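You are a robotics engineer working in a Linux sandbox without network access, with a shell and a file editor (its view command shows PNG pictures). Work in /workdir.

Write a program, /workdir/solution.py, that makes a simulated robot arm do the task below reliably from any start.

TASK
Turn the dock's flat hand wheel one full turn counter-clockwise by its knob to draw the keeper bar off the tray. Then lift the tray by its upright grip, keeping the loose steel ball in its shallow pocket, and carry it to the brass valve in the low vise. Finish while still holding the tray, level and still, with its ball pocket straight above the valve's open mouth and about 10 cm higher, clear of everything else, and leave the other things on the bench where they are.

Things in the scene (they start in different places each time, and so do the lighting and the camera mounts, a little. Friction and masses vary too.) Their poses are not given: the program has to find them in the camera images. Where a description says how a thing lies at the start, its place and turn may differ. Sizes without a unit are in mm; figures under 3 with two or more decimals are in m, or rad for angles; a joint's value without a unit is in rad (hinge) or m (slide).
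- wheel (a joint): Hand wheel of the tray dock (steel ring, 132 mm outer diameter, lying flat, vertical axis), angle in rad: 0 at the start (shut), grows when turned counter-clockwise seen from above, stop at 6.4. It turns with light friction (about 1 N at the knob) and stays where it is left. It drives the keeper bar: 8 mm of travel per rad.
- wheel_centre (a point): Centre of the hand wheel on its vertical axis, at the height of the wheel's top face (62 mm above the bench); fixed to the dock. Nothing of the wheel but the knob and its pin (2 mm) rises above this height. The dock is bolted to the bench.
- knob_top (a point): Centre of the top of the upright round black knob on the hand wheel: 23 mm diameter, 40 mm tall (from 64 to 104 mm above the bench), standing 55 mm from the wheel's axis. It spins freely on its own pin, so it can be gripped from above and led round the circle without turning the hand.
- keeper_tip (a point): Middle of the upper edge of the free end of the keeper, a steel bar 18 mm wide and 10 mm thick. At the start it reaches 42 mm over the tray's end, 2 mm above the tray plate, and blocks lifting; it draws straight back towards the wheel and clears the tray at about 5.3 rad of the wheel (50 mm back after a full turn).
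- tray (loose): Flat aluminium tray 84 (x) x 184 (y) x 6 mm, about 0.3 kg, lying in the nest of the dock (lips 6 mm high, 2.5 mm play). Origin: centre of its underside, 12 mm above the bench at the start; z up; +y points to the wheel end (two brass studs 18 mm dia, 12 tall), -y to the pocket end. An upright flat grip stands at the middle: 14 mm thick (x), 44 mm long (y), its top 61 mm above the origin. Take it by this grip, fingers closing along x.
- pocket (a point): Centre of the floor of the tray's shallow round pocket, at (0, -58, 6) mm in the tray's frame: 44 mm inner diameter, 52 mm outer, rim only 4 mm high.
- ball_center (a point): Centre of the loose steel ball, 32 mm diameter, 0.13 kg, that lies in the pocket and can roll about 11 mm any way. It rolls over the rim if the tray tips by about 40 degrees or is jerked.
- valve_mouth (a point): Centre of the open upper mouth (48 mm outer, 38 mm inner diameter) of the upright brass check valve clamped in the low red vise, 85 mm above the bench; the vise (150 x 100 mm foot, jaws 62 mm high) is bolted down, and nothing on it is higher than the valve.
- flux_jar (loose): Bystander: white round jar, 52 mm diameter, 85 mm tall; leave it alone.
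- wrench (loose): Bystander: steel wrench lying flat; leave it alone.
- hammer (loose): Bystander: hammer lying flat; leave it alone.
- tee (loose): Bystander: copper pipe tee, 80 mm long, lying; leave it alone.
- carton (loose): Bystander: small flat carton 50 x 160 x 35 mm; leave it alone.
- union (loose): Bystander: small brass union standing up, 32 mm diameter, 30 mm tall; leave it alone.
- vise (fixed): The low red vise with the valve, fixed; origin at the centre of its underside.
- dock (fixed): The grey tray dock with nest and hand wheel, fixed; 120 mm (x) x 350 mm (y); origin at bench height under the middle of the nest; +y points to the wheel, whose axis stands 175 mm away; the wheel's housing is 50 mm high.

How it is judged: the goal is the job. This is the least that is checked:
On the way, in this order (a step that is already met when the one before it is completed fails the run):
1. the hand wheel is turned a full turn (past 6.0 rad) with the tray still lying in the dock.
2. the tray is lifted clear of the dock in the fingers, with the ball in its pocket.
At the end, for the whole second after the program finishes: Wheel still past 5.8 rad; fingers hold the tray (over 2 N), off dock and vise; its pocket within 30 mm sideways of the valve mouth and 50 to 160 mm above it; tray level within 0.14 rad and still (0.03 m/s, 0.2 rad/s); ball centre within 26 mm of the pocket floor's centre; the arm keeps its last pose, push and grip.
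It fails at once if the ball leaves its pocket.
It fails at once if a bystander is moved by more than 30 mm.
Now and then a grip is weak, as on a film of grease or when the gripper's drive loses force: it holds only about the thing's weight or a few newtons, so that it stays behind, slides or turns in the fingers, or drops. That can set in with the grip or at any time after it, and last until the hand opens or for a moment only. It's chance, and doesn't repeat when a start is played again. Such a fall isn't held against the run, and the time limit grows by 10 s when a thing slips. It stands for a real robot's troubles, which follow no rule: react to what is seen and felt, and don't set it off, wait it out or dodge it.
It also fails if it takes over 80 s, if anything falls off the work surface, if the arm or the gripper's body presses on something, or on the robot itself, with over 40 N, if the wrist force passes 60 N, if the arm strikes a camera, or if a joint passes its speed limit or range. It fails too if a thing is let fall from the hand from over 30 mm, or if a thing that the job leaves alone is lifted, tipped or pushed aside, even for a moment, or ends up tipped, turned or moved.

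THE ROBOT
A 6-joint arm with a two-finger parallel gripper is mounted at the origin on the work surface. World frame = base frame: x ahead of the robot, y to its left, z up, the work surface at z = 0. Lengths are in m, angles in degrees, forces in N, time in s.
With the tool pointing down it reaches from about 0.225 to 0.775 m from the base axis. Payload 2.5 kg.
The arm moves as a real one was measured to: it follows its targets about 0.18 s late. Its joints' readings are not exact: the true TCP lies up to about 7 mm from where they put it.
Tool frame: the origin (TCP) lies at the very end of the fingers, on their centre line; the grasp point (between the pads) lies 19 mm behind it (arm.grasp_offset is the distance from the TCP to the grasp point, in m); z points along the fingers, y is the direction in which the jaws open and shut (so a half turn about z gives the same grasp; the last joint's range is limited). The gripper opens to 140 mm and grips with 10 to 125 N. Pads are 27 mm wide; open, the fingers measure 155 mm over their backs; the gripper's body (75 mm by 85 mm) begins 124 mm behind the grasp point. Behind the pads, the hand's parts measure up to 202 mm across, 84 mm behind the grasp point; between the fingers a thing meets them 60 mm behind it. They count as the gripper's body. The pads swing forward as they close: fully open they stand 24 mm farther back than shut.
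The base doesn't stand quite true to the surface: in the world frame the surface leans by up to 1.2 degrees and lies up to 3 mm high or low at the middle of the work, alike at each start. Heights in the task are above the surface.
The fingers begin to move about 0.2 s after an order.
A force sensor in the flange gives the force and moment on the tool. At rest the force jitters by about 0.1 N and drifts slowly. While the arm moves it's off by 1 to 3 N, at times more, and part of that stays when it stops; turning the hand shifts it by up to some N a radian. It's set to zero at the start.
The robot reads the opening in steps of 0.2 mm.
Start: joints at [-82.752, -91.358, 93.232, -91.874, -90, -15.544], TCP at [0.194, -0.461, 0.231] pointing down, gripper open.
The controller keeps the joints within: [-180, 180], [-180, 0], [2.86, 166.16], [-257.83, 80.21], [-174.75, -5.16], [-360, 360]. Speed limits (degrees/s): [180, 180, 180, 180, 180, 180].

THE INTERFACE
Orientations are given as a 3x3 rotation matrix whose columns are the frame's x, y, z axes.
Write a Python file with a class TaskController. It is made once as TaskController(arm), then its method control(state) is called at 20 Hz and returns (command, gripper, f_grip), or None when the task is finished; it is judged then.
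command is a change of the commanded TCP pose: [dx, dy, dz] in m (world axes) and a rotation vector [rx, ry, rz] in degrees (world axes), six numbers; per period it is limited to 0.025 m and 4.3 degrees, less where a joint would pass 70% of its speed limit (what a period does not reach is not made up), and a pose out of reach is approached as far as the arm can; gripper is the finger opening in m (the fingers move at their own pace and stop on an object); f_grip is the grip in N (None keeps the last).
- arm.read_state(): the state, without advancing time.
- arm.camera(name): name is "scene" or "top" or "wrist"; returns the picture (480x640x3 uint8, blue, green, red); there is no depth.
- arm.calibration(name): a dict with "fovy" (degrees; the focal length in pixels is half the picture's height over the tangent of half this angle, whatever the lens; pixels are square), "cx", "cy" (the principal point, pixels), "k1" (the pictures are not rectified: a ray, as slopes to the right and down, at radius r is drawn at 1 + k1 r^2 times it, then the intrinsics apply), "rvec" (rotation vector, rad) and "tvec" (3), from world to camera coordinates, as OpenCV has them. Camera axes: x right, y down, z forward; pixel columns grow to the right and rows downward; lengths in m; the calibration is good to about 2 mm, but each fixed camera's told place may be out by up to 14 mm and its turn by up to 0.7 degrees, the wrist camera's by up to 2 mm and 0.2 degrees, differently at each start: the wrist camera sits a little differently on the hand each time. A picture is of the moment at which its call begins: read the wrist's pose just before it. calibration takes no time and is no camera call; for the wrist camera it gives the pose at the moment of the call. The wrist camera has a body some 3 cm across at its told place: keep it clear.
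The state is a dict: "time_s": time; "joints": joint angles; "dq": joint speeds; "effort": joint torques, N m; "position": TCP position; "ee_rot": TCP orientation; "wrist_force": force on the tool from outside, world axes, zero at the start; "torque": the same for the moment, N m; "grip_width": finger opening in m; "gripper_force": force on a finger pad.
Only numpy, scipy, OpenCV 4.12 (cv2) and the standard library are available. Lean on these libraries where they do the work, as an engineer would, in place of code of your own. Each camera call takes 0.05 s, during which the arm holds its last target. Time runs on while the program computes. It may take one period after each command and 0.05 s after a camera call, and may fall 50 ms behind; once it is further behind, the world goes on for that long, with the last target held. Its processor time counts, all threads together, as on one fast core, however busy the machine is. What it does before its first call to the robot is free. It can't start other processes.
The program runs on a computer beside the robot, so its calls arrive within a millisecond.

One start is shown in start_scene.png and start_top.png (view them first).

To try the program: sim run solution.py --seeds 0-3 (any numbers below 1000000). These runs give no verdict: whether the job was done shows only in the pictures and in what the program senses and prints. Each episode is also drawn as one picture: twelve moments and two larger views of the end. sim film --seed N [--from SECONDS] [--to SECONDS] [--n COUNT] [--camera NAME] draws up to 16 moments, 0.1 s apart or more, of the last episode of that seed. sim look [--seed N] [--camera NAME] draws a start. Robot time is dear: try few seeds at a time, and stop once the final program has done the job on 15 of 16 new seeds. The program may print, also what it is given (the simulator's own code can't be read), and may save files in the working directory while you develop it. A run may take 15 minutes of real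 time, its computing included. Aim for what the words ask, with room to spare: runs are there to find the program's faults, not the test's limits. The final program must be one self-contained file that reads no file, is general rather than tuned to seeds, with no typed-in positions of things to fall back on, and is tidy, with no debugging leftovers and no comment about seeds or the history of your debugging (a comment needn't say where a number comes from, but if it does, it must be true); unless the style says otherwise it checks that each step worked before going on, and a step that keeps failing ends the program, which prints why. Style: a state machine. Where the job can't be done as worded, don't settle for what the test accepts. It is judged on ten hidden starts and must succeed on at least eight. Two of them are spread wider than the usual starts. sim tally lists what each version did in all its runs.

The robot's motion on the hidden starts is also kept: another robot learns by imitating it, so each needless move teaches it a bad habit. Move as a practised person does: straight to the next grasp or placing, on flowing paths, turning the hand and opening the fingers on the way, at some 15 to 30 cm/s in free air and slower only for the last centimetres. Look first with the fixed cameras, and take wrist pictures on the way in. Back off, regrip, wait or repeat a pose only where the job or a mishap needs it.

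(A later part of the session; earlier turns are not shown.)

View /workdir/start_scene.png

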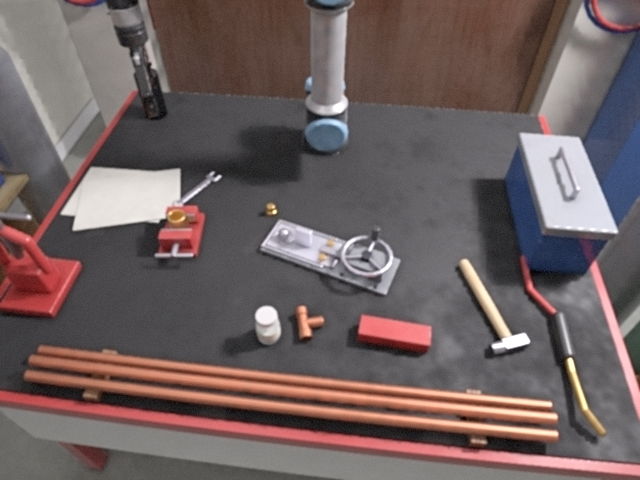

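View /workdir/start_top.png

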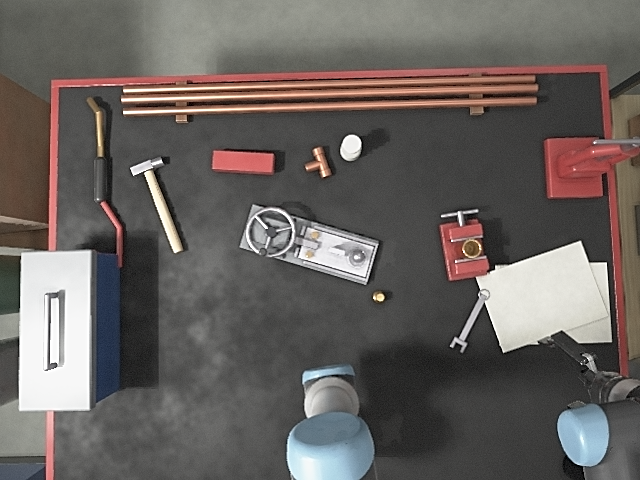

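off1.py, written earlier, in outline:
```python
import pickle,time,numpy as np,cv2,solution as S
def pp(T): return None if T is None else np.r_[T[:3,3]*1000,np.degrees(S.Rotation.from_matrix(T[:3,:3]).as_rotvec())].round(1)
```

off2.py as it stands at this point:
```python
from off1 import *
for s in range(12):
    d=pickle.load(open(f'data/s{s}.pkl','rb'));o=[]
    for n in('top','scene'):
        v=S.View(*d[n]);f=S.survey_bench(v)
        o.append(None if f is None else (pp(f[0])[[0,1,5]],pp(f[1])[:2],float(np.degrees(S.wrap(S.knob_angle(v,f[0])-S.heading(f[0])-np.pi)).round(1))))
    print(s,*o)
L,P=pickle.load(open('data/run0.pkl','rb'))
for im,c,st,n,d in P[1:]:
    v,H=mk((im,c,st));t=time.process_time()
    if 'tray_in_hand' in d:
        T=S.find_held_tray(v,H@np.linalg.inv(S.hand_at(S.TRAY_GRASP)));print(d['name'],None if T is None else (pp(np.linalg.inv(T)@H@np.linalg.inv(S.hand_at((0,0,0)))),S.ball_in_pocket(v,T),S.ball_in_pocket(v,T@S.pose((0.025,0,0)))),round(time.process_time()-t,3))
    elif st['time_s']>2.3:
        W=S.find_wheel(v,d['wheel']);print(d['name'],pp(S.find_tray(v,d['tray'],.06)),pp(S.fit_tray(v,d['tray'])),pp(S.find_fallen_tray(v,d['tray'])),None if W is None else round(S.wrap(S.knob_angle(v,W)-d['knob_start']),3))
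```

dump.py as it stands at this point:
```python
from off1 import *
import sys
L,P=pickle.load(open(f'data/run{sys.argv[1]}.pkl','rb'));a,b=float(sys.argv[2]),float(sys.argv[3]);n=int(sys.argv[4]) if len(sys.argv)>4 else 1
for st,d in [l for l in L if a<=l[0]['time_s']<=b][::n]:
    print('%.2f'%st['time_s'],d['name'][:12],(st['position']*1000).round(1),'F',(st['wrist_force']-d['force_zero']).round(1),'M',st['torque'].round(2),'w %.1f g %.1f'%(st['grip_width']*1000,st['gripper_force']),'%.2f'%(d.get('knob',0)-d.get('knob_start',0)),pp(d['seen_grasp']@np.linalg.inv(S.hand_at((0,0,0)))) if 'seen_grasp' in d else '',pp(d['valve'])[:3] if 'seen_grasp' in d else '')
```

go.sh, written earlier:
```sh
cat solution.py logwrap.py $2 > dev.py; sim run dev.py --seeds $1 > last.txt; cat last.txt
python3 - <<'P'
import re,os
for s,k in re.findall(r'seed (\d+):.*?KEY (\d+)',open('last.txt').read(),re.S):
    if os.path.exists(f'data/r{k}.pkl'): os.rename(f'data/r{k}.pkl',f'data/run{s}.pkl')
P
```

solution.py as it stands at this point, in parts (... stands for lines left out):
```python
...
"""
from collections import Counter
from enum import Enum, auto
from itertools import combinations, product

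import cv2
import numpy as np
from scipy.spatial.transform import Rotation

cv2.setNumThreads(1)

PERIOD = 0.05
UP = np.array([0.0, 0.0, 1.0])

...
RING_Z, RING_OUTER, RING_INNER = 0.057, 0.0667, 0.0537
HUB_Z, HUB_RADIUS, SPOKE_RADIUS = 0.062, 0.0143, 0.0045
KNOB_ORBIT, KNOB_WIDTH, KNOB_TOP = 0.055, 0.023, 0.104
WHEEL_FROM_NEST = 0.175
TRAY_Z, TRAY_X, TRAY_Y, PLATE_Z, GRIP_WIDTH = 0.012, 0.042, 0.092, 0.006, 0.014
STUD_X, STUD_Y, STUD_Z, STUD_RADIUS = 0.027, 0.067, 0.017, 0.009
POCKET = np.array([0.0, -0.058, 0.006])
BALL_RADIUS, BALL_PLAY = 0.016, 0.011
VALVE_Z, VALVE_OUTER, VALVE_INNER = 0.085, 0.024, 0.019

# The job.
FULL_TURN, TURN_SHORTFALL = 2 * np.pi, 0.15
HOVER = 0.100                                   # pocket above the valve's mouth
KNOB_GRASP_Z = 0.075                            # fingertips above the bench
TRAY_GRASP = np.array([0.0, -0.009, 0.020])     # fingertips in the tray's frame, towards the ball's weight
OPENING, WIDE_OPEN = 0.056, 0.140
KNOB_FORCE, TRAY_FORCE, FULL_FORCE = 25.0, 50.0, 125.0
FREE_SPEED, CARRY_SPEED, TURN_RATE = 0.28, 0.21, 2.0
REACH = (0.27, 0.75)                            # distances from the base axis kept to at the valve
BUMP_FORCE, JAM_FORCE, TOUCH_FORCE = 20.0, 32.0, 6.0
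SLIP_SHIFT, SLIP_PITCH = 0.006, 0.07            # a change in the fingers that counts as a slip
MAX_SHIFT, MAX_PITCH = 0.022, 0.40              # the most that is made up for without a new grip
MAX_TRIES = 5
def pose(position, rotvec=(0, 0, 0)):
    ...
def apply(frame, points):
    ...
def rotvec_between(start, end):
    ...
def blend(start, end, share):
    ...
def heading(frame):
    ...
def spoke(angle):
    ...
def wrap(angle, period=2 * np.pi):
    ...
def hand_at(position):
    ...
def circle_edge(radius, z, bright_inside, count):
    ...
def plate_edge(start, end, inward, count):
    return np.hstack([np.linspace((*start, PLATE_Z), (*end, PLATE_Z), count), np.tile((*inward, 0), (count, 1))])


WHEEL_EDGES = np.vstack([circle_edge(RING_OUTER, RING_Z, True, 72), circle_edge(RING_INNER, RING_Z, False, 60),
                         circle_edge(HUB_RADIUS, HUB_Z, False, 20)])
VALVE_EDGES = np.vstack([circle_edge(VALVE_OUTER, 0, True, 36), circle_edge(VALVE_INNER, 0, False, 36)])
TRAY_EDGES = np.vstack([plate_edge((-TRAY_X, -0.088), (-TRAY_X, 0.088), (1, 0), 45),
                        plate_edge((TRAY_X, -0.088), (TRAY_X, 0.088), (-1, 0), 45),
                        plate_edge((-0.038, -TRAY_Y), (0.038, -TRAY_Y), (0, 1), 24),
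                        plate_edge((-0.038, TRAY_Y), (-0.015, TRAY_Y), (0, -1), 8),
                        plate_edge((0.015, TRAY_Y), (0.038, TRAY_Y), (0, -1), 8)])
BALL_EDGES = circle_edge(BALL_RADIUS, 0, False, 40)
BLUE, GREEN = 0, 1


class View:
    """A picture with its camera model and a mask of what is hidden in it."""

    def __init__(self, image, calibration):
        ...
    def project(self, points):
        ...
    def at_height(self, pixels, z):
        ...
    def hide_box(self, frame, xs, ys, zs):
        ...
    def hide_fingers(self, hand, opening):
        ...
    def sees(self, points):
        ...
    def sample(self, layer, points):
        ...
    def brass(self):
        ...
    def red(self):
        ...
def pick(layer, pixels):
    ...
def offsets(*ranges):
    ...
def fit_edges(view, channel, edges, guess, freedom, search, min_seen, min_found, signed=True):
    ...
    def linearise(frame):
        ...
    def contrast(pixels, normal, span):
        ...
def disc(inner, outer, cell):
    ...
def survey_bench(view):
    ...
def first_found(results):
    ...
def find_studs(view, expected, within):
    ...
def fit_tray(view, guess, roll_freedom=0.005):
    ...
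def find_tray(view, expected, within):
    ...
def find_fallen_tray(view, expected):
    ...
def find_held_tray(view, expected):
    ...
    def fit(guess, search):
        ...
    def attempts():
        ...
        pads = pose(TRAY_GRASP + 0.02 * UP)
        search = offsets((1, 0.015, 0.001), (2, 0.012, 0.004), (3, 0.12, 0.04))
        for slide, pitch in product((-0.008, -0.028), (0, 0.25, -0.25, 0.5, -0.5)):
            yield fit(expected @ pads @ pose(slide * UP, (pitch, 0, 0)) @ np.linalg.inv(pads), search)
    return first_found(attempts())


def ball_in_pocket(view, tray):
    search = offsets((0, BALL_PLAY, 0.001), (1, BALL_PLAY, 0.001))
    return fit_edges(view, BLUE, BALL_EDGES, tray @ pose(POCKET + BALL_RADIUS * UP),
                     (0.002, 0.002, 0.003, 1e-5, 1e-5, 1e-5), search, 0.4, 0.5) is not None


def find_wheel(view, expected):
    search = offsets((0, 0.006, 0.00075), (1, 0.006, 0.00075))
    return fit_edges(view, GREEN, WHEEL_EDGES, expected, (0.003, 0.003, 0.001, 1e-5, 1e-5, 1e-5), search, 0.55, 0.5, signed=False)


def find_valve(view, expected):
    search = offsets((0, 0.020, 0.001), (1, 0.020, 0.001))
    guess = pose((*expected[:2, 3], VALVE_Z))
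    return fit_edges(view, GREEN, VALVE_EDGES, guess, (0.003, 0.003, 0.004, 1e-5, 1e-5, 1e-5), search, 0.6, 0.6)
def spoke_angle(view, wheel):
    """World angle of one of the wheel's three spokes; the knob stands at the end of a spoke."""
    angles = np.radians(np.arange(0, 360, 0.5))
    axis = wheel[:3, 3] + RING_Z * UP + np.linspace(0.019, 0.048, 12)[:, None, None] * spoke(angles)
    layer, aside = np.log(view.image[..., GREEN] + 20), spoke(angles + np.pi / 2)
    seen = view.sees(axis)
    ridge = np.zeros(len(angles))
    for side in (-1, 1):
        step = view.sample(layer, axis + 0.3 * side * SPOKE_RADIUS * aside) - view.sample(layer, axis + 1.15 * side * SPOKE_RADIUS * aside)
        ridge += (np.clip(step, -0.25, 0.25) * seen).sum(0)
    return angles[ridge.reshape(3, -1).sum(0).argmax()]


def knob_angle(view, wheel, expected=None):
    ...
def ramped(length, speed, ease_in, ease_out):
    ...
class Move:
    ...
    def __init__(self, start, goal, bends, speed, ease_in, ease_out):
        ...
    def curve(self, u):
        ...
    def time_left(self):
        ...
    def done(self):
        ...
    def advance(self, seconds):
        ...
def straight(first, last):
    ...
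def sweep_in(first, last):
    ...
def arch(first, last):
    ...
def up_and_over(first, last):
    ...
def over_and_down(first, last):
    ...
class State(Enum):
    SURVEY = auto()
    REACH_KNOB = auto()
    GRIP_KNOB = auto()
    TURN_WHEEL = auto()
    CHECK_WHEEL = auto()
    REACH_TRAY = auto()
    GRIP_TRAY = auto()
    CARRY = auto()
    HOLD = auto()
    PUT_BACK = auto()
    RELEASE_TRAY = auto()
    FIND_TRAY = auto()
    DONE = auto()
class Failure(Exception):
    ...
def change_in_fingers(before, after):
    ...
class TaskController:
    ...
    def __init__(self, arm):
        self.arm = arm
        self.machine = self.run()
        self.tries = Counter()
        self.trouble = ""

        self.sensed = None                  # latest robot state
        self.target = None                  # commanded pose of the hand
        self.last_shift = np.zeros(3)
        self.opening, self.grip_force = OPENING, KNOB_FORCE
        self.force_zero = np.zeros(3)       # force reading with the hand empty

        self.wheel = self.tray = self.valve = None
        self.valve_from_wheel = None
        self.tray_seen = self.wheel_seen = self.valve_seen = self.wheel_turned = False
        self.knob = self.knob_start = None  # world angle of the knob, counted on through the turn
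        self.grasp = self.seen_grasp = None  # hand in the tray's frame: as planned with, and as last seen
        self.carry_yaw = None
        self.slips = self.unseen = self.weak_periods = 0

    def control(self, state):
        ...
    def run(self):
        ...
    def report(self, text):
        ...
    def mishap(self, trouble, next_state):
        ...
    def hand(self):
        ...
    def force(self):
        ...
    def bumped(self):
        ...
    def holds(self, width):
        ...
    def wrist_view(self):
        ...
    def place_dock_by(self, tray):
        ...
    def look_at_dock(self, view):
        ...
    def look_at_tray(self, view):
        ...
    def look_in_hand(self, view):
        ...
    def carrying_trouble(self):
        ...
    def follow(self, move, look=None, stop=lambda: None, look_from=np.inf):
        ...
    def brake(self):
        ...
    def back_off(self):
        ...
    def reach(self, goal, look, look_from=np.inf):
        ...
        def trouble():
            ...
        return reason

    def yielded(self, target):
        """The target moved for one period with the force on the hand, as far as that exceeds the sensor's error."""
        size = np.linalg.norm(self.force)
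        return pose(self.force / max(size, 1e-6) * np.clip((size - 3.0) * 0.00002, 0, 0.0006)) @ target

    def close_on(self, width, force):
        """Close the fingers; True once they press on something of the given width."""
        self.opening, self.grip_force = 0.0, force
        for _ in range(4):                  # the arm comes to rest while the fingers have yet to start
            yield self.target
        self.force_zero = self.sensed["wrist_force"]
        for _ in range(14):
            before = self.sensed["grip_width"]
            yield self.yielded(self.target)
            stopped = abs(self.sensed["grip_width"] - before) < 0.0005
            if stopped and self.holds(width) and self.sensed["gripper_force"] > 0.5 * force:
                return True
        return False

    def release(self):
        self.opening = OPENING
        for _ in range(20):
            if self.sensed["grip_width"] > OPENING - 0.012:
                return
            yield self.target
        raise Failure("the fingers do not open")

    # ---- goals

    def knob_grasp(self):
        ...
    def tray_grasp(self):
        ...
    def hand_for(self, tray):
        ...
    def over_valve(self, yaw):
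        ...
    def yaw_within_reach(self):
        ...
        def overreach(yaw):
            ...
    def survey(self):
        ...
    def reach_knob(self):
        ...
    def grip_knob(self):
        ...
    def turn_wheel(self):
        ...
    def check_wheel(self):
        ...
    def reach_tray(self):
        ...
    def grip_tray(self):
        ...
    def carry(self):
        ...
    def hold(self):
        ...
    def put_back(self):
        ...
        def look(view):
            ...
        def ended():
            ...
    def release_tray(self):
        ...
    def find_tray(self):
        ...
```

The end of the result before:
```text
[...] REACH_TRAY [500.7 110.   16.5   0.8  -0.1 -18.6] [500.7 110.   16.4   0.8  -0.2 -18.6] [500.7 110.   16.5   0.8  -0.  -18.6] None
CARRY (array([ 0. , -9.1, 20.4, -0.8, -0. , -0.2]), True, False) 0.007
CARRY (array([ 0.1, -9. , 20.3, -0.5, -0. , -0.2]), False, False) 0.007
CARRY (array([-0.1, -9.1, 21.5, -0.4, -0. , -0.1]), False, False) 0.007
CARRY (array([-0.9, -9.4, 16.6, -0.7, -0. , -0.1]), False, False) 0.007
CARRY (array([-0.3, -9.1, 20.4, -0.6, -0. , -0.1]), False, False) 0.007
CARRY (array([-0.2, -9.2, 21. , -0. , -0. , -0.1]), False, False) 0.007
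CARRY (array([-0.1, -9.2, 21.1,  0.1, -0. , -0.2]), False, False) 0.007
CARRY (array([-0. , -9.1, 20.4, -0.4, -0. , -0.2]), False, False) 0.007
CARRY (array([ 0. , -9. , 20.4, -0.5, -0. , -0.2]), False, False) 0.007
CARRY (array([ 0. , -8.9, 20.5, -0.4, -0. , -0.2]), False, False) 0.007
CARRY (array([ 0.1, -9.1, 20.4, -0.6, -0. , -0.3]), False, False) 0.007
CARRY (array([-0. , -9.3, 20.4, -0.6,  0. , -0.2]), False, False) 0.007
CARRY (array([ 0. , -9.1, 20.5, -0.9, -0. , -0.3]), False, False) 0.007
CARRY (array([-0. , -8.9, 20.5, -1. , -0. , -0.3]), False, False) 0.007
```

```bash
cd /workdir; export OPENBLAS_NUM_THREADS=1; cat > off3.py <<'E'
from off1 import *
def spokes(r):
    rows=[]
    for a in np.arange(3)*2*np.pi/3:
        for side in(-1,1):
            n=side*S.spoke(a+np.pi/2)
            for x in np.linspace(.018,.048,12): rows.append(np.r_[x*S.spoke(a)+r*n+S.RING_Z*S.UP,n])
    return np.array(rows)
cases=[];balls=[]
L,P=pickle.load(open('data/run0.pkl','rb'))
def ball(v,T,im):
    g=np.arange(-.035,.035,.0003);X,Y=np.meshgrid(g,-g)
    balls.append(cv2.remap(im,v.project(S.apply(T,np.stack([X,Y-.058,X*0+.022],-1))).astype(np.float32),None,cv2.INTER_CUBIC))
for im,c,st,n,d in P[1:]:
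    v,H=mk((im,c,st))
    if 'tray_in_hand' in d: ball(v,H@d['tray_in_hand'],im)
    elif st['time_s']>2.3:
        W=S.find_wheel(v,d['wheel'])
        if W is not None: cases.append((v,W))
balls=balls[::2]
for s,k in enumerate(('841786','562578')):
    d=pickle.load(open(f'data/s{s}.pkl','rb'));w,va=S.survey_bench(S.View(*d['top']));tray=w@S.pose((0,-.175,.012))
    for i,p in enumerate(pickle.load(open(f'data/e{k}.pkl','rb'))[1]):
        v,H=mk(p);T=S.find_tray(v,tray,.05)
        if T is not None: tray=T;w=S.pose(S.apply(T,(0,.175,-.012)),S.heading(T)*S.UP)
        if i in(7,15,16,17):ball(v,tray,p[0])
        W=S.find_wheel(v,w)
        if W is not None: cases.append((v,W))
balls+=[balls[0]*0]
cv2.imwrite('pics/e.png',np.vstack([np.hstack(balls[:8]),np.hstack(balls[8:16])]))
for v,W in cases:
    a=S.spoke_angle(v,W);o=[S.wrap(a-S.heading(W)-np.pi,2*np.pi/3)]
    for r in(.004,.0045,.005,.0055):
        F=S.fit_edges(v,1,spokes(r),S.pose(W[:3,3],a*S.UP),(3e-4,3e-4,1e-5,1e-5,1e-5,.05),S.offsets((5,.1,.01)),.2,.3,False)
        o.append(np.nan if F is None else S.wrap(S.heading(F)-S.heading(W)-np.pi,2*np.pi/3))
    print(np.round(o,3))
E
python3 off3.py
```

View /workdir/pics/e.png

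```text
[ 0.044    nan  0.008  0.005 -0.005]
[-0.008  0.04   0.002 -0.003 -0.007]
[-0.008 -0.054  0.004 -0.001 -0.004]
[-0.016 -0.046 -0.003  0.001 -0.   ]
[-0.043 -0.045 -0.013 -0.013 -0.01 ]
[ 0.027 -0.031 -0.01  -0.006 -0.008]
[-0.016 -0.046 -0.005 -0.005 -0.008]
[-0.016  0.031 -0.002 -0.006 -0.009]
[-0.009  0.022  0.02  -0.016 -0.019]
[-0.006  0.043  0.052  0.001 -0.116]
[ 0.007 -0.039  0.007  0.003 -0.092]
[ 0.004  0.049 -0.001  0.001  0.001]
[-0.003  0.058  0.     0.008  0.012]
[-0.013  0.042  0.003  0.002  0.   ]
[-0.016  0.027  0.027  0.021 -0.11 ]
[-0.007  0.039  0.041 -0.072 -0.086]
[-0.005 -0.043 -0.057 -0.079 -0.098]
[ 0.03  -0.026 -0.002 -0.075 -0.082]
[ 0.021 -0.012 -0.     0.001 -0.08 ]
[-0.011  0.046  0.052 -0.087 -0.102]
[-0.017  0.036  0.045  0.023  0.074]
```

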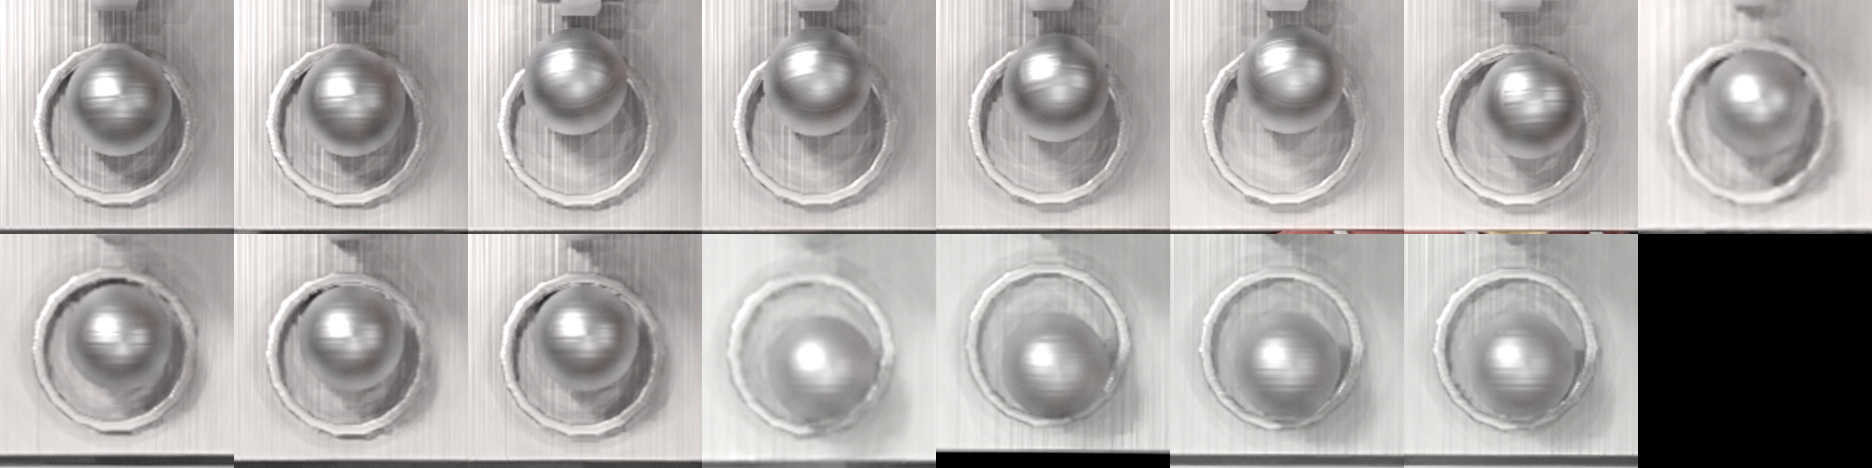

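```bash
cd /workdir; export OPENBLAS_NUM_THREADS=1; python3 - <<'E'
s=open('solution.py').read()
a=s.index("def ball_in_pocket");b=s.index("def find_wheel")
s=s[:a]+'''def ball_in_pocket(view, tray):
    """The shiny ball shows as a bright middle that is darker all the way round."""
    places = offsets((0, BALL_PLAY, 0.001), (1, BALL_PLAY, 0.001))[:, None, :3] + POCKET + BALL_RADIUS * UP
    around = spoke(np.linspace(0, 2 * np.pi, 24, endpoint=False))
    middle, flank = (view.sample(view.image[..., GREEN], apply(tray, places + share * BALL_RADIUS * around))
                     for share in (0.2, 0.75))
    return np.max(middle.mean(1) / np.percentile(flank, 80, axis=1)) > 1.15


'''+s[b:]
s=s.replace("BALL_EDGES = circle_edge(BALL_RADIUS, 0, False, 40)\n","")
s=s.replace("return angles[ridge.reshape(3, -1).sum(0).argmax()]",'return angles[gaussian_filter1d(ridge.reshape(3, -1).sum(0), 5, mode="wrap").argmax()]')
s=s.replace("from scipy.spatial","from scipy.ndimage import gaussian_filter1d\nfrom scipy.spatial")
open('solution.py','w').write(s)
E
python3 off3.py | cut -c1-8 | paste -s; python3 off2.py | tail -14; bash go.sh 1-4
```

```text
[ 0.001 	[ 0.01  	[ 0.001 	[-0.008 	[-0.034 	[ 0.001 	[-0.008 	[-0.008 	[ 0.009 	[-0.006 	[ 0.016 	[ 0.012 	[0.006 0	[ 0.004 	[-0.008 	[ 0.002 	[ 0.003 	[ 0.003 	[ 0.003 	[ 0.006 	[-0.009 
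CARRY (array([ 0. , -9.1, 20.4, -0.8, -0. , -0.2]), np.True_, np.False_) 0.007
CARRY (array([ 0.1, -9. , 20.3, -0.5, -0. , -0.2]), np.True_, np.False_) 0.007
CARRY (array([-0.1, -9.1, 21.5, -0.4, -0. , -0.1]), np.True_, np.False_) 0.007
CARRY (array([-0.9, -9.4, 16.6, -0.7, -0. , -0.1]), np.True_, np.False_) 0.007
CARRY (array([-0.3, -9.1, 20.4, -0.6, -0. , -0.1]), np.True_, np.False_) 0.007
CARRY (array([-0.2, -9.2, 21. , -0. , -0. , -0.1]), np.True_, np.False_) 0.007
CARRY (array([-0.1, -9.2, 21.1,  0.1, -0. , -0.2]), np.True_, np.False_) 0.007
CARRY (array([-0. , -9.1, 20.4, -0.4, -0. , -0.2]), np.True_, np.False_) 0.007
CARRY (array([ 0. , -9. , 20.4, -0.5, -0. , -0.2]), np.True_, np.False_) 0.007
CARRY (array([ 0. , -8.9, 20.5, -0.4, -0. , -0.2]), np.True_, np.False_) 0.007
CARRY (array([ 0.1, -9.1, 20.4, -0.6, -0. , -0.3]), np.True_, np.False_) 0.007
CARRY (array([-0. , -9.3, 20.4, -0.6,  0. , -0.2]), np.True_, np.False_) 0.007
CARRY (array([ 0. , -9.1, 20.5, -0.9, -0. , -0.3]), np.True_, np.False_) 0.007
CARRY (array([-0. , -8.9, 20.5, -1. , -0. , -0.3]), np.True_, np.False_) 0.007
seed 1: ran (16.1 s, 0.1 s of it while the program computed)
  peaks (forces smoothed over 0.04 s; joint_speed as a share of its limit): {'wrist_N': 29.55, 'joint_speed': 0.34}
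  printed:
    KEY 562578
      0.00 s  SURVEY
      0.00 s  REACH_KNOB
      4.35 s  GRIP_KNOB
      4.75 s  TURN_WHEEL
      8.55 s  CHECK_WHEEL
      8.85 s  the wheel has turned 6.27 rad
      8.85 s  REACH_TRAY
     10.70 s  GRIP_TRAY
     11.15 s  CARRY
     14.40 s  HOLD
     14.75 s  done: pocket 99 mm above the valve, 2 mm aside, tilt 0.3 degrees
seed 2: ran (15.59 s, 0.09 s of it while the program computed)
  peaks (forces smoothed over 0.04 s; joint_speed as a share of its limit): {'wrist_N': 14.82, 'joint_speed': 0.33}
  printed:
    KEY 610322
      0.00 s  SURVEY
      0.00 s  REACH_KNOB
      4.24 s  GRIP_KNOB
      4.64 s  TURN_WHEEL
      8.44 s  CHECK_WHEEL
      8.74 s  the wheel has turned 6.29 rad
      8.74 s  REACH_TRAY
     10.59 s  GRIP_TRAY
     11.04 s  CARRY
     13.89 s  HOLD
     14.24 s  done: pocket 100 mm above the valve, 1 mm aside, tilt 0.2 degrees
seed 3: ran (14.69 s, 0.09 s of it while the program computed)
  peaks (forces smoothed over 0.04 s; joint_speed as a share of its limit): {'wrist_N': 16.97, 'joint_speed': 0.32}
  printed:
    KEY 076529
      0.00 s  SURVEY
      0.00 s  REACH_KNOB
      3.64 s  GRIP_KNOB
      4.04 s  TURN_WHEEL
      7.84 s  CHECK_WHEEL
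      8.14 s  the wheel has turned 6.32 rad
      8.14 s  REACH_TRAY
      9.99 s  GRIP_TRAY
     10.44 s  CARRY
     12.99 s  HOLD
     13.34 s  done: pocket 99 mm above the valve, 1 mm aside, tilt 0.3 degrees
seed 4: ran (15.14 s, 0.09 s of it while the program computed)
  peaks (forces smoothed over 0.04 s; joint_speed as a share of its limit): {'wrist_N': 14.16, 'joint_speed': 0.34}
  printed:
    KEY 156704
      0.00 s  SURVEY
      0.00 s  REACH_KNOB
      3.89 s  GRIP_KNOB
      4.29 s  TURN_WHEEL
      8.09 s  CHECK_WHEEL
      8.39 s  the wheel has turned 6.27 rad
      8.39 s  REACH_TRAY
     10.24 s  GRIP_TRAY
     10.69 s  CARRY
     13.44 s  HOLD
     13.79 s  done: pocket 100 mm above the valve, 1 mm aside, tilt 0.1 degrees
seed 1 drawn, picture: /workdir/pics/film_22_1.png
seed 2 drawn, picture: /workdir/pics/film_22_2.png
seed 3 drawn, picture: /workdir/pics/film_22_3.png
seed 4 drawn, picture: /workdir/pics/film_22_4.png
4 run
```

```bash
cd /workdir; python3 dump.py 1 4.3 5.3; python3 dump.py 1 5.3 9 3; python3 dump.py 1 10.7 11.8; python3 dump.py 3 3.8 8 3
```

View /workdir/pics/film_22_1.png

```text
4.30 REACH_KNOB [439.1 311.9  84.1] F [-1.2 -0.1  0.3] M [-0.01 -0.02 -0.02] w 55.9 g 0.0 3.24  
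4.35 GRIP_KNOB [439.1 312.   83.1] F [-1.6 -0.1  0.5] M [ 0.03 -0.02 -0.02] w 55.9 g 0.0 0.00  
4.40 GRIP_KNOB [439.2 312.1  82.4] F [-1.5 -0.4  0.5] M [ 0.04 -0.01 -0.02] w 55.9 g 0.0 0.00  
4.45 GRIP_KNOB [439.2 312.2  82. ] F [-1.6 -0.7  0.2] M [ 0.01 -0.04 -0.02] w 55.9 g 0.0 0.00  
4.50 GRIP_KNOB [439.2 312.2  81.8] F [-1.1 -0.5  0.7] M [-0.   -0.01 -0.01] w 55.9 g 0.0 0.00  
4.55 GRIP_KNOB [439.3 312.2  81.6] F [0. 0. 0.] M [ 0.   -0.01 -0.01] w 55.9 g 0.0 0.00  
4.60 GRIP_KNOB [439.3 312.3  81.5] F [ 0.2 -0.1 -0.2] M [ 0.03  0.   -0.03] w 46.1 g 0.0 0.00  
4.65 GRIP_KNOB [439.3 312.3  81.5] F [-0.1 -0.5  0.2] M [ 0.   -0.02 -0.04] w 33.6 g 0.0 0.00  
4.70 GRIP_KNOB [438.2 312.3  81.4] F [-40.9  -5.2  39.3] M [-1.74 13.45 -0.04] w 22.0 g 23.4 0.00  
4.75 TURN_WHEEL [437.6 312.4  81.7] F [-20.6  -3.8  19.3] M [-1.43  6.93 -0.02] w 21.8 g 25.3 0.00  
4.80 TURN_WHEEL [437.6 312.4  81.7] F [-19.   -3.4  17.7] M [-1.33  6.45 -0.01] w 21.8 g 25.2 -0.01  
4.85 TURN_WHEEL [437.5 312.3  81.8] F [-16.3  -2.8  13.4] M [-1.    5.53 -0.03] w 21.8 g 24.9 -0.01  
4.90 TURN_WHEEL [437.4 312.3  81.9] F [-13.6  -1.4   8.5] M [-0.49  4.42 -0.05] w 21.8 g 24.6 -0.01  
4.95 TURN_WHEEL [437.3 312.1  81.9] F [-10.   -0.3   2.7] M [-0.    3.22 -0.02] w 21.8 g 24.2 -0.00  
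5.00 TURN_WHEEL [437.2 311.7  82. ] F [-7.1  0.  -1.5] M [ 0.13  2.09 -0.01] w 21.8 g 24.3 0.00  
5.05 TURN_WHEEL [437.2 310.9  82.1] F [-4.4  1.1 -5.1] M [ 0.27  1.11 -0.03] w 21.8 g 24.4 0.02  
5.10 TURN_WHEEL [437.3 309.7  82.1] F [-1.6  2.1 -8.3] M [ 0.37  0.3  -0.02] w 21.6 g 24.5 0.04  
5.15 TURN_WHEEL [437.4 308.   82.1] F [ 0.   2.  -9.3] M [ 0.5  -0.25 -0.02] w 21.6 g 24.5 0.07  
5.20 TURN_WHEEL [437.9 305.8  82.1] F [  0.9   2.6 -11.1] M [ 0.6  -0.64 -0.03] w 21.6 g 24.6 0.11  
5.25 TURN_WHEEL [438.5 303.   82. ] F [  1.2   3.2 -12.8] M [ 0.7  -0.85 -0.03] w 21.6 g 24.6 0.17  
5.30 TURN_WHEEL [439.5 299.6  81.9] F [  1.1   2.3 -11.5] M [ 0.76 -0.88 -0.03] w 21.6 g 24.6 0.23  
5.30 TURN_WHEEL [439.5 299.6  81.9] F [  1.1   2.3 -11.5] M [ 0.76 -0.88 -0.03] w 21.6 g 24.6 0.23  
5.45 TURN_WHEEL [445.3 287.6  81.6] F [-1.   1.3 -8.3] M [ 0.42 -0.02 -0.04] w 21.6 g 24.9 0.47  
5.60 TURN_WHEEL [455.6 275.7  81.4] F [-4.1 -0.5 -4.3] M [-0.49  0.77 -0.04] w 21.6 g 25.3 0.76  
5.75 TURN_WHEEL [469.5 266.9  81.2] F [-2.7 -1.7 -4. ] M [-0.97  0.62  0.01] w 21.6 g 25.3 1.06  
5.90 TURN_WHEEL [485.4 262.5  81.2] F [-2.6 -2.2 -3.2] M [-0.9   0.25 -0.03] w 21.6 g 25.3 1.36  
6.05 TURN_WHEEL [502.  263.1  81.3] F [-0.6 -2.5 -0.8] M [-0.57  0.05 -0.01] w 21.6 g 25.4 1.66  
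6.20 TURN_WHEEL [517.6 268.7  81.4] F [-2.3  0.7  1.5] M [ 0.02  0.23 -0.03] w 21.6 g 25.7 1.96  
6.35 TURN_WHEEL [530.8 278.6  81.6] F [-3.7  0.4  4. ] M [ 0.37  0.79 -0.05] w 21.6 g 26.0 2.26  
6.50 TURN_WHEEL [540.5 292.   81.9] F [-4.8  0.1  8.5] M [ 0.39  1.57 -0.01] w 21.6 g 26.3 2.57  
6.65 TURN_WHEEL [545.8 307.5  82.2] F [-6.5 -0.9 11.2] M [-0.07  2.08 -0.01] w 21.6 g 26.5 2.87  
6.80 TURN_WHEEL [546.2 323.8  82.7] F [-5.6 -1.8  9.6] M [-0.66  1.75 -0.  ] w 21.6 g 26.5 3.16  
6.95 TURN_WHEEL [541.9 339.4  83.1] F [-3.3 -2.4  8.5] M [-0.82  0.71 -0.02] w 21.6 g 26.4 3.46  
7.10 TURN_WHEEL [533.1 353.3  83.4] F [ 0.4 -1.   5.4] M [-0.38 -0.35 -0.02] w 21.6 g 26.0 3.75  
7.25 TURN_WHEEL [520.5 364.   83.5] F [ 1.6 -0.2  2.5] M [ 0.08 -0.71 -0.01] w 21.6 g 25.8 4.05  
7.40 TURN_WHEEL [505.3 370.6  83.6] F [2.1 0.4 2.1] M [ 0.3  -0.7   0.01] w 21.6 g 25.7 4.35  
7.55 TURN_WHEEL [488.9 372.4  83.5] F [1.3 0.6 0.9] M [ 0.41 -0.62 -0.03] w 21.6 g 25.6 4.65  
7.70 TURN_WHEEL [472.6 369.1  83.4] F [ 1.3  0.8 -0.6] M [ 0.4  -0.56 -0.02] w 21.6 g 25.4 4.96  
7.85 TURN_WHEEL [458.  361.1  83.2] F [ 1.   1.5 -4. ] M [ 0.14 -0.72 -0.02] w 21.6 g 25.2 5.26  
8.00 TURN_WHEEL [446.5 349.2  82.9] F [ 2.5  0.7 -7.2] M [-0.04 -1.19 -0.  ] w 21.6 g 24.9 5.56  
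8.15 TURN_WHEEL [439.4 335.4  82.6] F [  4.4   0.  -10. ] M [ 0.05 -1.64 -0.01] w 21.6 g 24.7 5.85  
8.30 TURN_WHEEL [436.8 323.6  82.3] F [ 3.3  1.3 -8.4] M [ 0.24 -1.51 -0.03] w 21.6 g 24.8 6.07  
8.45 TURN_WHEEL [436.5 316.2  82.1] F [ 2.8  1.6 -6. ] M [ 0.35 -1.01 -0.02] w 21.6 g 25.1 6.21  
8.60 CHECK_WHEEL [436.7 313.1  82. ] F [ 0.7  1.9 -2. ] M [ 0.32 -0.56 -0.03] w 21.6 g 25.5 6.25  
8.75 CHECK_WHEEL [436.8 312.3  81.9] F [ 0.6  1.4 -0.5] M [ 0.32 -0.38 -0.03] w 21.6 g 25.6 6.25  
8.95 REACH_TRAY [436.7 312.   81.9] F [0.  0.8 0. ] M [ 0.03 -0.02 -0.03] w 55.9 g 0.0 6.27  
10.70 GRIP_TRAY [510.9 132.9  38.8] F [ 0.  -0.1  0.2] M [-0.04  0.   -0.01] w 55.9 g 0.0 6.27 [ 0. -9. 20.  0.  0.  0.] [ 610.1 -254.4   85. ]
10.75 GRIP_TRAY [510.8 132.8  37.7] F [ 0.4  0.1 -0.1] M [-0.04 -0.01 -0.01] w 55.9 g 0.0 6.27 [ 0. -9. 20.  0.  0.  0.] [ 610.1 -254.4   85. ]
10.80 GRIP_TRAY [510.8 132.8  37.1] F [0.  0.1 0.2] M [-0.04 -0.02 -0.01] w 55.9 g 0.0 6.27 [ 0. -9. 20.  0.  0.  0.] [ 610.1 -254.4   85. ]
10.85 GRIP_TRAY [510.8 132.7  36.7] F [0.2 0.4 0.4] M [-0.04 -0.03 -0.02] w 55.9 g 0.0 6.27 [ 0. -9. 20.  0.  0.  0.] [ 610.1 -254.4   85. ]
10.90 GRIP_TRAY [510.8 132.7  36.5] F [0. 0. 0.] M [-0.01 -0.01 -0.  ] w 55.9 g 0.0 6.27 [ 0. -9. 20.  0.  0.  0.] [ 610.1 -254.4   85. ]
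10.95 GRIP_TRAY [510.8 132.8  36.3] F [-0.1  0.2 -0.2] M [-0.04 -0.02 -0.02] w 46.1 g 0.0 6.27 [ 0. -9. 20.  0.  0.  0.] [ 610.1 -254.4   85. ]
11.00 GRIP_TRAY [510.8 132.8  36.2] F [-0.2 -0.3 -0.5] M [-0.05 -0.03 -0.  ] w 33.6 g 0.0 6.27 [ 0. -9. 20.  0.  0.  0.] [ 610.1 -254.4   85. ]
11.05 GRIP_TRAY [510.8 132.8  36.2] F [-0.2  0.2 -0.4] M [-0.03 -0.04 -0.02] w 21.2 g 0.0 6.27 [ 0. -9. 20.  0.  0.  0.] [ 610.1 -254.4   85. ]
11.10 GRIP_TRAY [511.  132.8  36.4] F [-1.9 -0.6  0.1] M [-0.2   0.19 -0.03] w 12.8 g 51.2 6.27 [ 0. -9. 20.  0.  0.  0.] [ 610.1 -254.4   85. ]
11.15 CARRY [511.  132.7  36.4] F [-1.7  0.   1.9] M [ 0.04  0.18 -0.06] w 12.8 g 51.6 6.27 [ 0. -9. 20.  0.  0.  0.] [ 610.1 -254.4   85. ]
11.20 CARRY [510.9 132.7  36.3] F [-1.6 -0.1  2.4] M [ 0.01  0.2  -0.05] w 12.8 g 51.6 6.27 [ 0. -9. 20.  0.  0.  0.] [ 610.1 -254.4   85. ]
11.25 CARRY [511.  132.7  36.4] F [-1.7  0.   2.3] M [ 0.02  0.16 -0.05] w 12.8 g 51.6 6.27 [ 0. -9. 20.  0.  0.  0.] [ 610.1 -254.4   85. ]
11.30 CARRY [510.9 132.8  36.4] F [-1.2  0.1  0.8] M [ 0.03 -0.01 -0.07] w 12.8 g 51.5 6.27 [-1.8 -9.  21.7 -0.5 -0.  -0.4] [ 610.1 -254.4   85. ]
11.40 CARRY [510.8 132.7  36.5] F [ 0.  -0.1 -3.6] M [-0.03 -0.15 -0.02] w 12.8 g 51.0 6.27 [-1.8 -9.  21.7 -0.5 -0.  -0.4] [ 610.1 -254.4   85. ]
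11.45 CARRY [510.5 132.8  36.8] F [-0.3 -0.2 -5.1] M [ 0.03 -0.02 -0.01] w 12.8 g 50.9 6.27 [-1.8 -9.  21.7 -0.5 -0.  -0.4] [ 610.1 -254.4   85. ]
11.50 CARRY [510.4 132.7  37.5] F [-0.4 -0.2 -5.1] M [-0.01 -0.01 -0.01] w 12.8 g 50.9 6.27 [-1.8 -9.  21.7 -0.5 -0.  -0.4] [ 610.1 -254.4   85. ]
11.55 CARRY [510.4 132.7  38.7] F [-0.3 -0.1 -4.8] M [ 0.02 -0.04 -0.02] w 12.8 g 50.9 6.27 [-1.7 -9.  21.2 -0.3 -0.  -0.4] [ 610.1 -254.4   85. ]
11.65 CARRY [510.5 132.7  43.1] F [-0.4 -0.7 -5. ] M [ 0.01 -0.07 -0.02] w 12.8 g 50.9 6.27 [-1.7 -9.  21.2 -0.3 -0.  -0.4] [ 610.1 -254.4   85. ]
11.70 CARRY [510.5 132.6  45.9] F [-1.1 -0.2 -6.7] M [ 0.   -0.02 -0.01] w 12.8 g 50.8 6.27 [-1.7 -9.  21.2 -0.3 -0.  -0.4] [ 610.1 -254.4   85. ]
11.75 CARRY [510.5 132.5  49.5] F [-0.5  0.1 -5.7] M [ 0.02 -0.03 -0.01] w 12.8 g 50.8 6.27 [-1.7 -9.  21.2 -0.3 -0.  -0.4] [ 610.1 -254.4   85. ]
11.80 CARRY [510.6 132.3  54.1] F [-0.5  0.3 -5.9] M [ 0.03 -0.04 -0.02] w 12.8 g 50.8 6.27 [-1.8 -8.9 20.2 -0.7 -0.  -0.3] [ 610.1 -254.4   85. ]
3.84 GRIP_KNOB [500.2  82.1  77.7] F [0. 0. 0.] M [ 0.   -0.01 -0.  ] w 55.9 g 0.0 0.00  
3.99 GRIP_KNOB [499.9  82.   77.5] F [-26.9  -5.1  25. ] M [-1.07  7.92  0.06] w 21.8 g 24.2 0.00  
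4.14 TURN_WHEEL [499.4  81.9  77.7] F [-7.4 -1.7  6.2] M [-0.45  2.48  0.02] w 21.8 g 25.2 0.00  
4.29 TURN_WHEEL [499.2  81.6  77.9] F [-1.   0.8 -2.9] M [ 0.29  0.38 -0.01] w 21.6 g 24.6 0.01  
4.44 TURN_WHEEL [499.7  78.3  77.9] F [ 0.3  1.7 -6.2] M [ 0.45 -0.38 -0.01] w 21.6 g 24.5 0.07  
4.59 TURN_WHEEL [502.1  70.   77.8] F [-0.   1.4 -5.9] M [ 0.42 -0.01 -0.02] w 21.6 g 24.5 0.22  
4.74 TURN_WHEEL [508.3  58.1  77.5] F [-3.6 -0.3 -5.7] M [-0.27  0.96  0.01] w 21.6 g 24.7 0.47  
4.89 TURN_WHEEL [519.1  46.4  77.4] F [-5.  -2.7 -4.9] M [-1.31  1.39  0.01] w 21.6 g 24.8 0.76  
5.04 TURN_WHEEL [533.4  38.1  77.3] F [-3.2 -5.7 -4.8] M [-1.86  0.95  0.02] w 21.6 g 24.8 1.06  
5.19 TURN_WHEEL [549.6  34.5  77.3] F [-1.7 -5.1 -2.5] M [-1.63  0.32  0.01] w 21.6 g 24.9 1.36  
5.34 TURN_WHEEL [566.2  35.7  77.4] F [-0.7 -4.  -1.1] M [-1.12 -0.06  0.01] w 21.6 g 25.1 1.66  
5.49 TURN_WHEEL [581.6  42.   77.5] F [ 0.2 -2.8  1.3] M [-0.6  -0.07  0.01] w 21.6 g 25.4 1.96  
5.64 TURN_WHEEL [594.4  52.5  77.8] F [-0.6 -1.9  5.8] M [-0.2   0.23 -0.  ] w 21.6 g 25.7 2.26  
5.79 TURN_WHEEL [603.5  66.2  78. ] F [-2.  -1.   8.4] M [-0.05  0.7   0.01] w 21.6 g 25.9 2.56  
5.94 TURN_WHEEL [608.1  82.   78.4] F [-2.1 -0.9 10.5] M [-0.26  0.92  0.02] w 21.6 g 26.1 2.86  
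6.09 TURN_WHEEL [607.8  98.4  78.8] F [-1.  -2.4  8.8] M [-0.49  0.37  0.01] w 21.6 g 26.0 3.16  
6.24 TURN_WHEEL [602.7 114.   79. ] F [ 0.5 -1.3  6.3] M [-0.31 -0.38  0.  ] w 21.6 g 25.7 3.45  
6.39 TURN_WHEEL [593.1 127.5  79.2] F [ 2.4 -0.2  3.4] M [-0.07 -0.68  0.01] w 21.6 g 25.5 3.75  
6.54 TURN_WHEEL [580.  137.6  79.3] F [ 2.  -0.1  2.9] M [ 0.1  -0.68 -0.01] w 21.6 g 25.4 4.05  
6.69 TURN_WHEEL [564.5 143.3  79.4] F [2.  1.4 1.7] M [ 0.17 -0.63  0.  ] w 21.6 g 25.3 4.35  
6.84 TURN_WHEEL [548.  144.   79.3] F [ 1.8  0.4 -0.8] M [ 0.08 -0.62  0.  ] w 21.6 g 25.2 4.65  
6.99 TURN_WHEEL [532.  139.9  79.1] F [ 3.5 -0.8 -3. ] M [-0.17 -0.78  0.  ] w 21.6 g 25.0 4.96  
7.14 TURN_WHEEL [517.9 131.2  79. ] F [ 4.1 -0.8 -7. ] M [-0.41 -1.18 -0.01] w 21.6 g 24.8 5.26  
7.29 TURN_WHEEL [507.1 118.8  78.7] F [ 4.  -1.4 -9.1] M [-0.37 -1.67  0.01] w 21.6 g 24.6 5.56  
7.44 TURN_WHEEL [500.8 105.   78.3] F [ 3.4  0.2 -8.1] M [ 0.06 -1.42 -0.02] w 21.6 g 24.7 5.84  
7.59 TURN_WHEEL [498.8  93.   78.1] F [ 1.6  0.7 -3.8] M [ 0.28 -0.67  0.02] w 21.6 g 25.0 6.06  
7.74 TURN_WHEEL [498.8  85.5  77.9] F [ 0.4  0.5 -2.1] M [ 0.28 -0.27 -0.02] w 21.6 g 25.2 6.20  
7.89 CHECK_WHEEL [499.   82.2  77.9] F [ 0.5  1.  -2. ] M [ 0.28 -0.31 -0.01] w 21.6 g 25.2 6.25
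```

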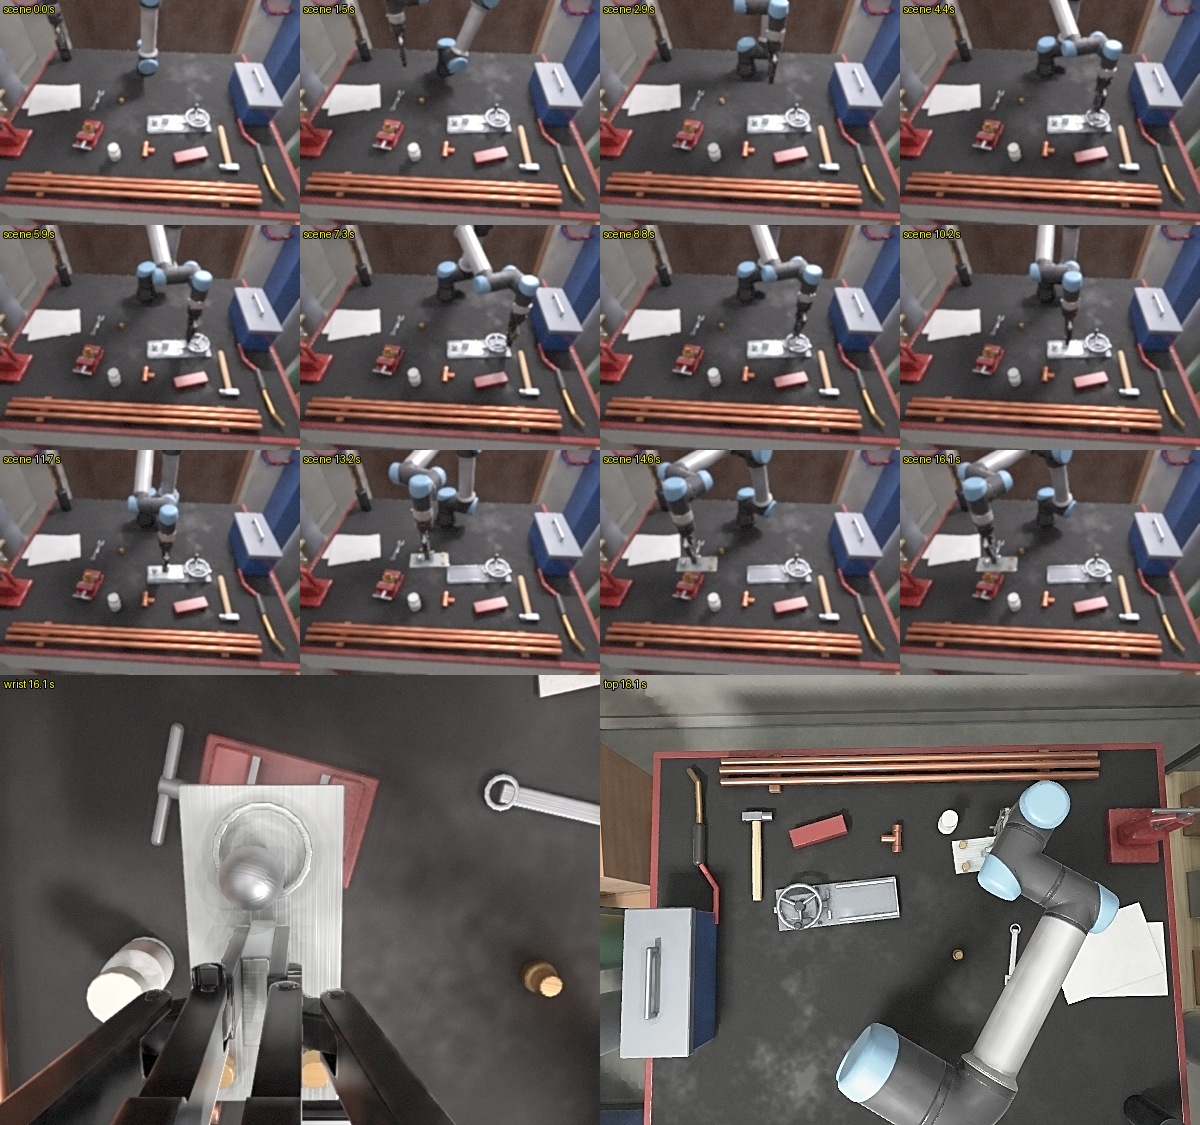

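```bash
cd /workdir; python3 - <<'E'
s=open('solution.py').read()
a=s.index("    def close_on");b=s.index("    def release(")
s=s[:a]+'''    def close_on(self, width, force):
        """Close the fingers; True once they press on something of the given width.

        The last millimetres are slow and light, and the hand gives way, so that it centres itself.
        """
        self.grip_force = LIGHT_FORCE
        for period, gap in enumerate((0.008, 0.008, 0.006, 0.004, 0.002, 0.0, -0.002)):
            self.opening = width + gap
            if period == 4:                 # the arm has come to rest and the fingers are only starting
                self.force_zero = self.sensed["wrist_force"]
            yield self.target
        self.opening, self.grip_force = 0.0, force
        for _ in range(20):
            yield self.yielded(self.target)
            firm = self.holds(width) and self.sensed["gripper_force"] > 0.6 * force
            if firm and np.linalg.norm(self.force) < BUMP_FORCE / 2:
                break
        return firm

'''+s[b:]
s=s.replace("KNOB_FORCE, TRAY_FORCE, FULL_FORCE = 25.0, 50.0, 125.0","LIGHT_FORCE, KNOB_FORCE, TRAY_FORCE, FULL_FORCE = 10.0, 15.0, 45.0, 125.0")
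s=s.replace("OPENING, KNOB_FORCE\n","OPENING, LIGHT_FORCE\n")
open('solution.py','w').write(s)
E
cat > tamper.py <<'E'

_MODES={'562578':'knob','610322':'stay','076529':'drop','156704':'slide'}
def _tamper(s,r,st):
    if r is None: return r
    m=_MODES.get(s.key);c,w,f=r;s.n=getattr(s,'n',Counter());s.n[s.name]+=1;n=s.n[s.name]
    first=s.tries[State.GRIP_TRAY]==1
    if m=='knob' and s.name=='TURN_WHEEL' and s.tries[State.TURN_WHEEL]==1 and n>25: w=.04
    if m=='stay' and first and s.name in('CARRY','PUT_BACK'): w=.0145; s.fake=1
    if m=='drop' and first and s.name=='CARRY' and 17<n<26: w=.018
    if m=='slide' and first and s.name=='CARRY' and n in(26,): w=.0148
    return c,w,f
TaskController.tamper=_tamper
E
bash go.sh 1-4 tamper.py
```

```text
seed 1: ran (19.44 s, 0.09 s of it while the program computed)
  peaks (forces smoothed over 0.04 s; joint_speed as a share of its limit): {'wrist_N': 26.66, 'joint_speed': 0.34}
  printed:
    KEY 562578
      0.00 s  SURVEY
      0.00 s  REACH_KNOB
      4.34 s  GRIP_KNOB
      5.09 s  TURN_WHEEL
      6.64 s  the knob has left the fingers
      6.64 s  CHECK_WHEEL
      6.89 s  the wheel has turned only 1.67 rad
      6.89 s  REACH_KNOB
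      8.44 s  GRIP_KNOB
      8.99 s  TURN_WHEEL
     11.79 s  CHECK_WHEEL
     12.09 s  the wheel has turned 6.27 rad
     12.09 s  REACH_TRAY
     13.94 s  GRIP_TRAY
     14.49 s  CARRY
     17.74 s  HOLD
     18.09 s  done: pocket 97 mm above the valve, 2 mm aside, tilt 0.5 degrees
seed 2: ran (19.27 s, 0.07 s of it while the program computed)
  peaks (forces smoothed over 0.04 s; joint_speed as a share of its limit): {'wrist_N': 13.44, 'joint_speed': 0.33}
  printed:
    KEY 610322
      0.00 s  SURVEY
      0.00 s  REACH_KNOB
      4.22 s  GRIP_KNOB
      4.88 s  TURN_WHEEL
      8.68 s  CHECK_WHEEL
      8.97 s  the wheel has turned 6.29 rad
      8.97 s  REACH_TRAY
     10.82 s  GRIP_TRAY
     11.38 s  CARRY
     11.88 s  the grip has lost its force
     11.88 s  PUT_BACK
     12.03 s  the tray slipped by 7 mm and 1 degrees
     13.07 s  RELEASE_TRAY
     13.43 s  REACH_TRAY
     14.18 s  GRIP_TRAY
     14.72 s  CARRY
     17.57 s  HOLD
     17.93 s  done: pocket 99 mm above the valve, 1 mm aside, tilt 0.1 degrees
seed 3: ran (19.72 s, 0.07 s of it while the program computed)
  peaks (forces smoothed over 0.04 s; joint_speed as a share of its limit): {'wrist_N': 15.23, 'joint_speed': 0.32}
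  printed:
    KEY 076529
      0.00 s  SURVEY
      0.00 s  REACH_KNOB
      3.62 s  GRIP_KNOB
      4.33 s  TURN_WHEEL
      8.12 s  CHECK_WHEEL
      8.43 s  the wheel has turned 6.32 rad
      8.43 s  REACH_TRAY
     10.28 s  GRIP_TRAY
     10.82 s  CARRY
     12.82 s  the grip has lost its force
     12.82 s  PUT_BACK
     12.88 s  the tray has dropped
     12.88 s  FIND_TRAY
     13.62 s  REACH_TRAY
     15.12 s  GRIP_TRAY
     15.68 s  CARRY
     18.02 s  HOLD
     18.38 s  done: pocket 99 mm above the valve, 1 mm aside, tilt 0.7 degrees
seed 4: ran (15.52 s, 0.07 s of it while the program computed)
  peaks (forces smoothed over 0.04 s; joint_speed as a share of its limit): {'wrist_N': 13.03, 'joint_speed': 0.34}
  printed:
    KEY 156704
      0.00 s  SURVEY
      0.00 s  REACH_KNOB
      3.88 s  GRIP_KNOB
      4.58 s  TURN_WHEEL
      8.38 s  CHECK_WHEEL
      8.68 s  the wheel has turned 6.27 rad
      8.68 s  REACH_TRAY
     10.53 s  GRIP_TRAY
     11.07 s  CARRY
     12.97 s  the tray slipped by 11 mm and 0 degrees
     13.82 s  HOLD
     14.18 s  done: pocket 99 mm above the valve, 1 mm aside, tilt 0.2 degrees
seed 1 drawn, picture: /workdir/pics/film_26_1.png
seed 2 drawn, picture: /workdir/pics/film_26_2.png
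seed 3 drawn, picture: /workdir/pics/film_26_3.png
seed 4 drawn, picture: /workdir/pics/film_26_4.png
4 run
```

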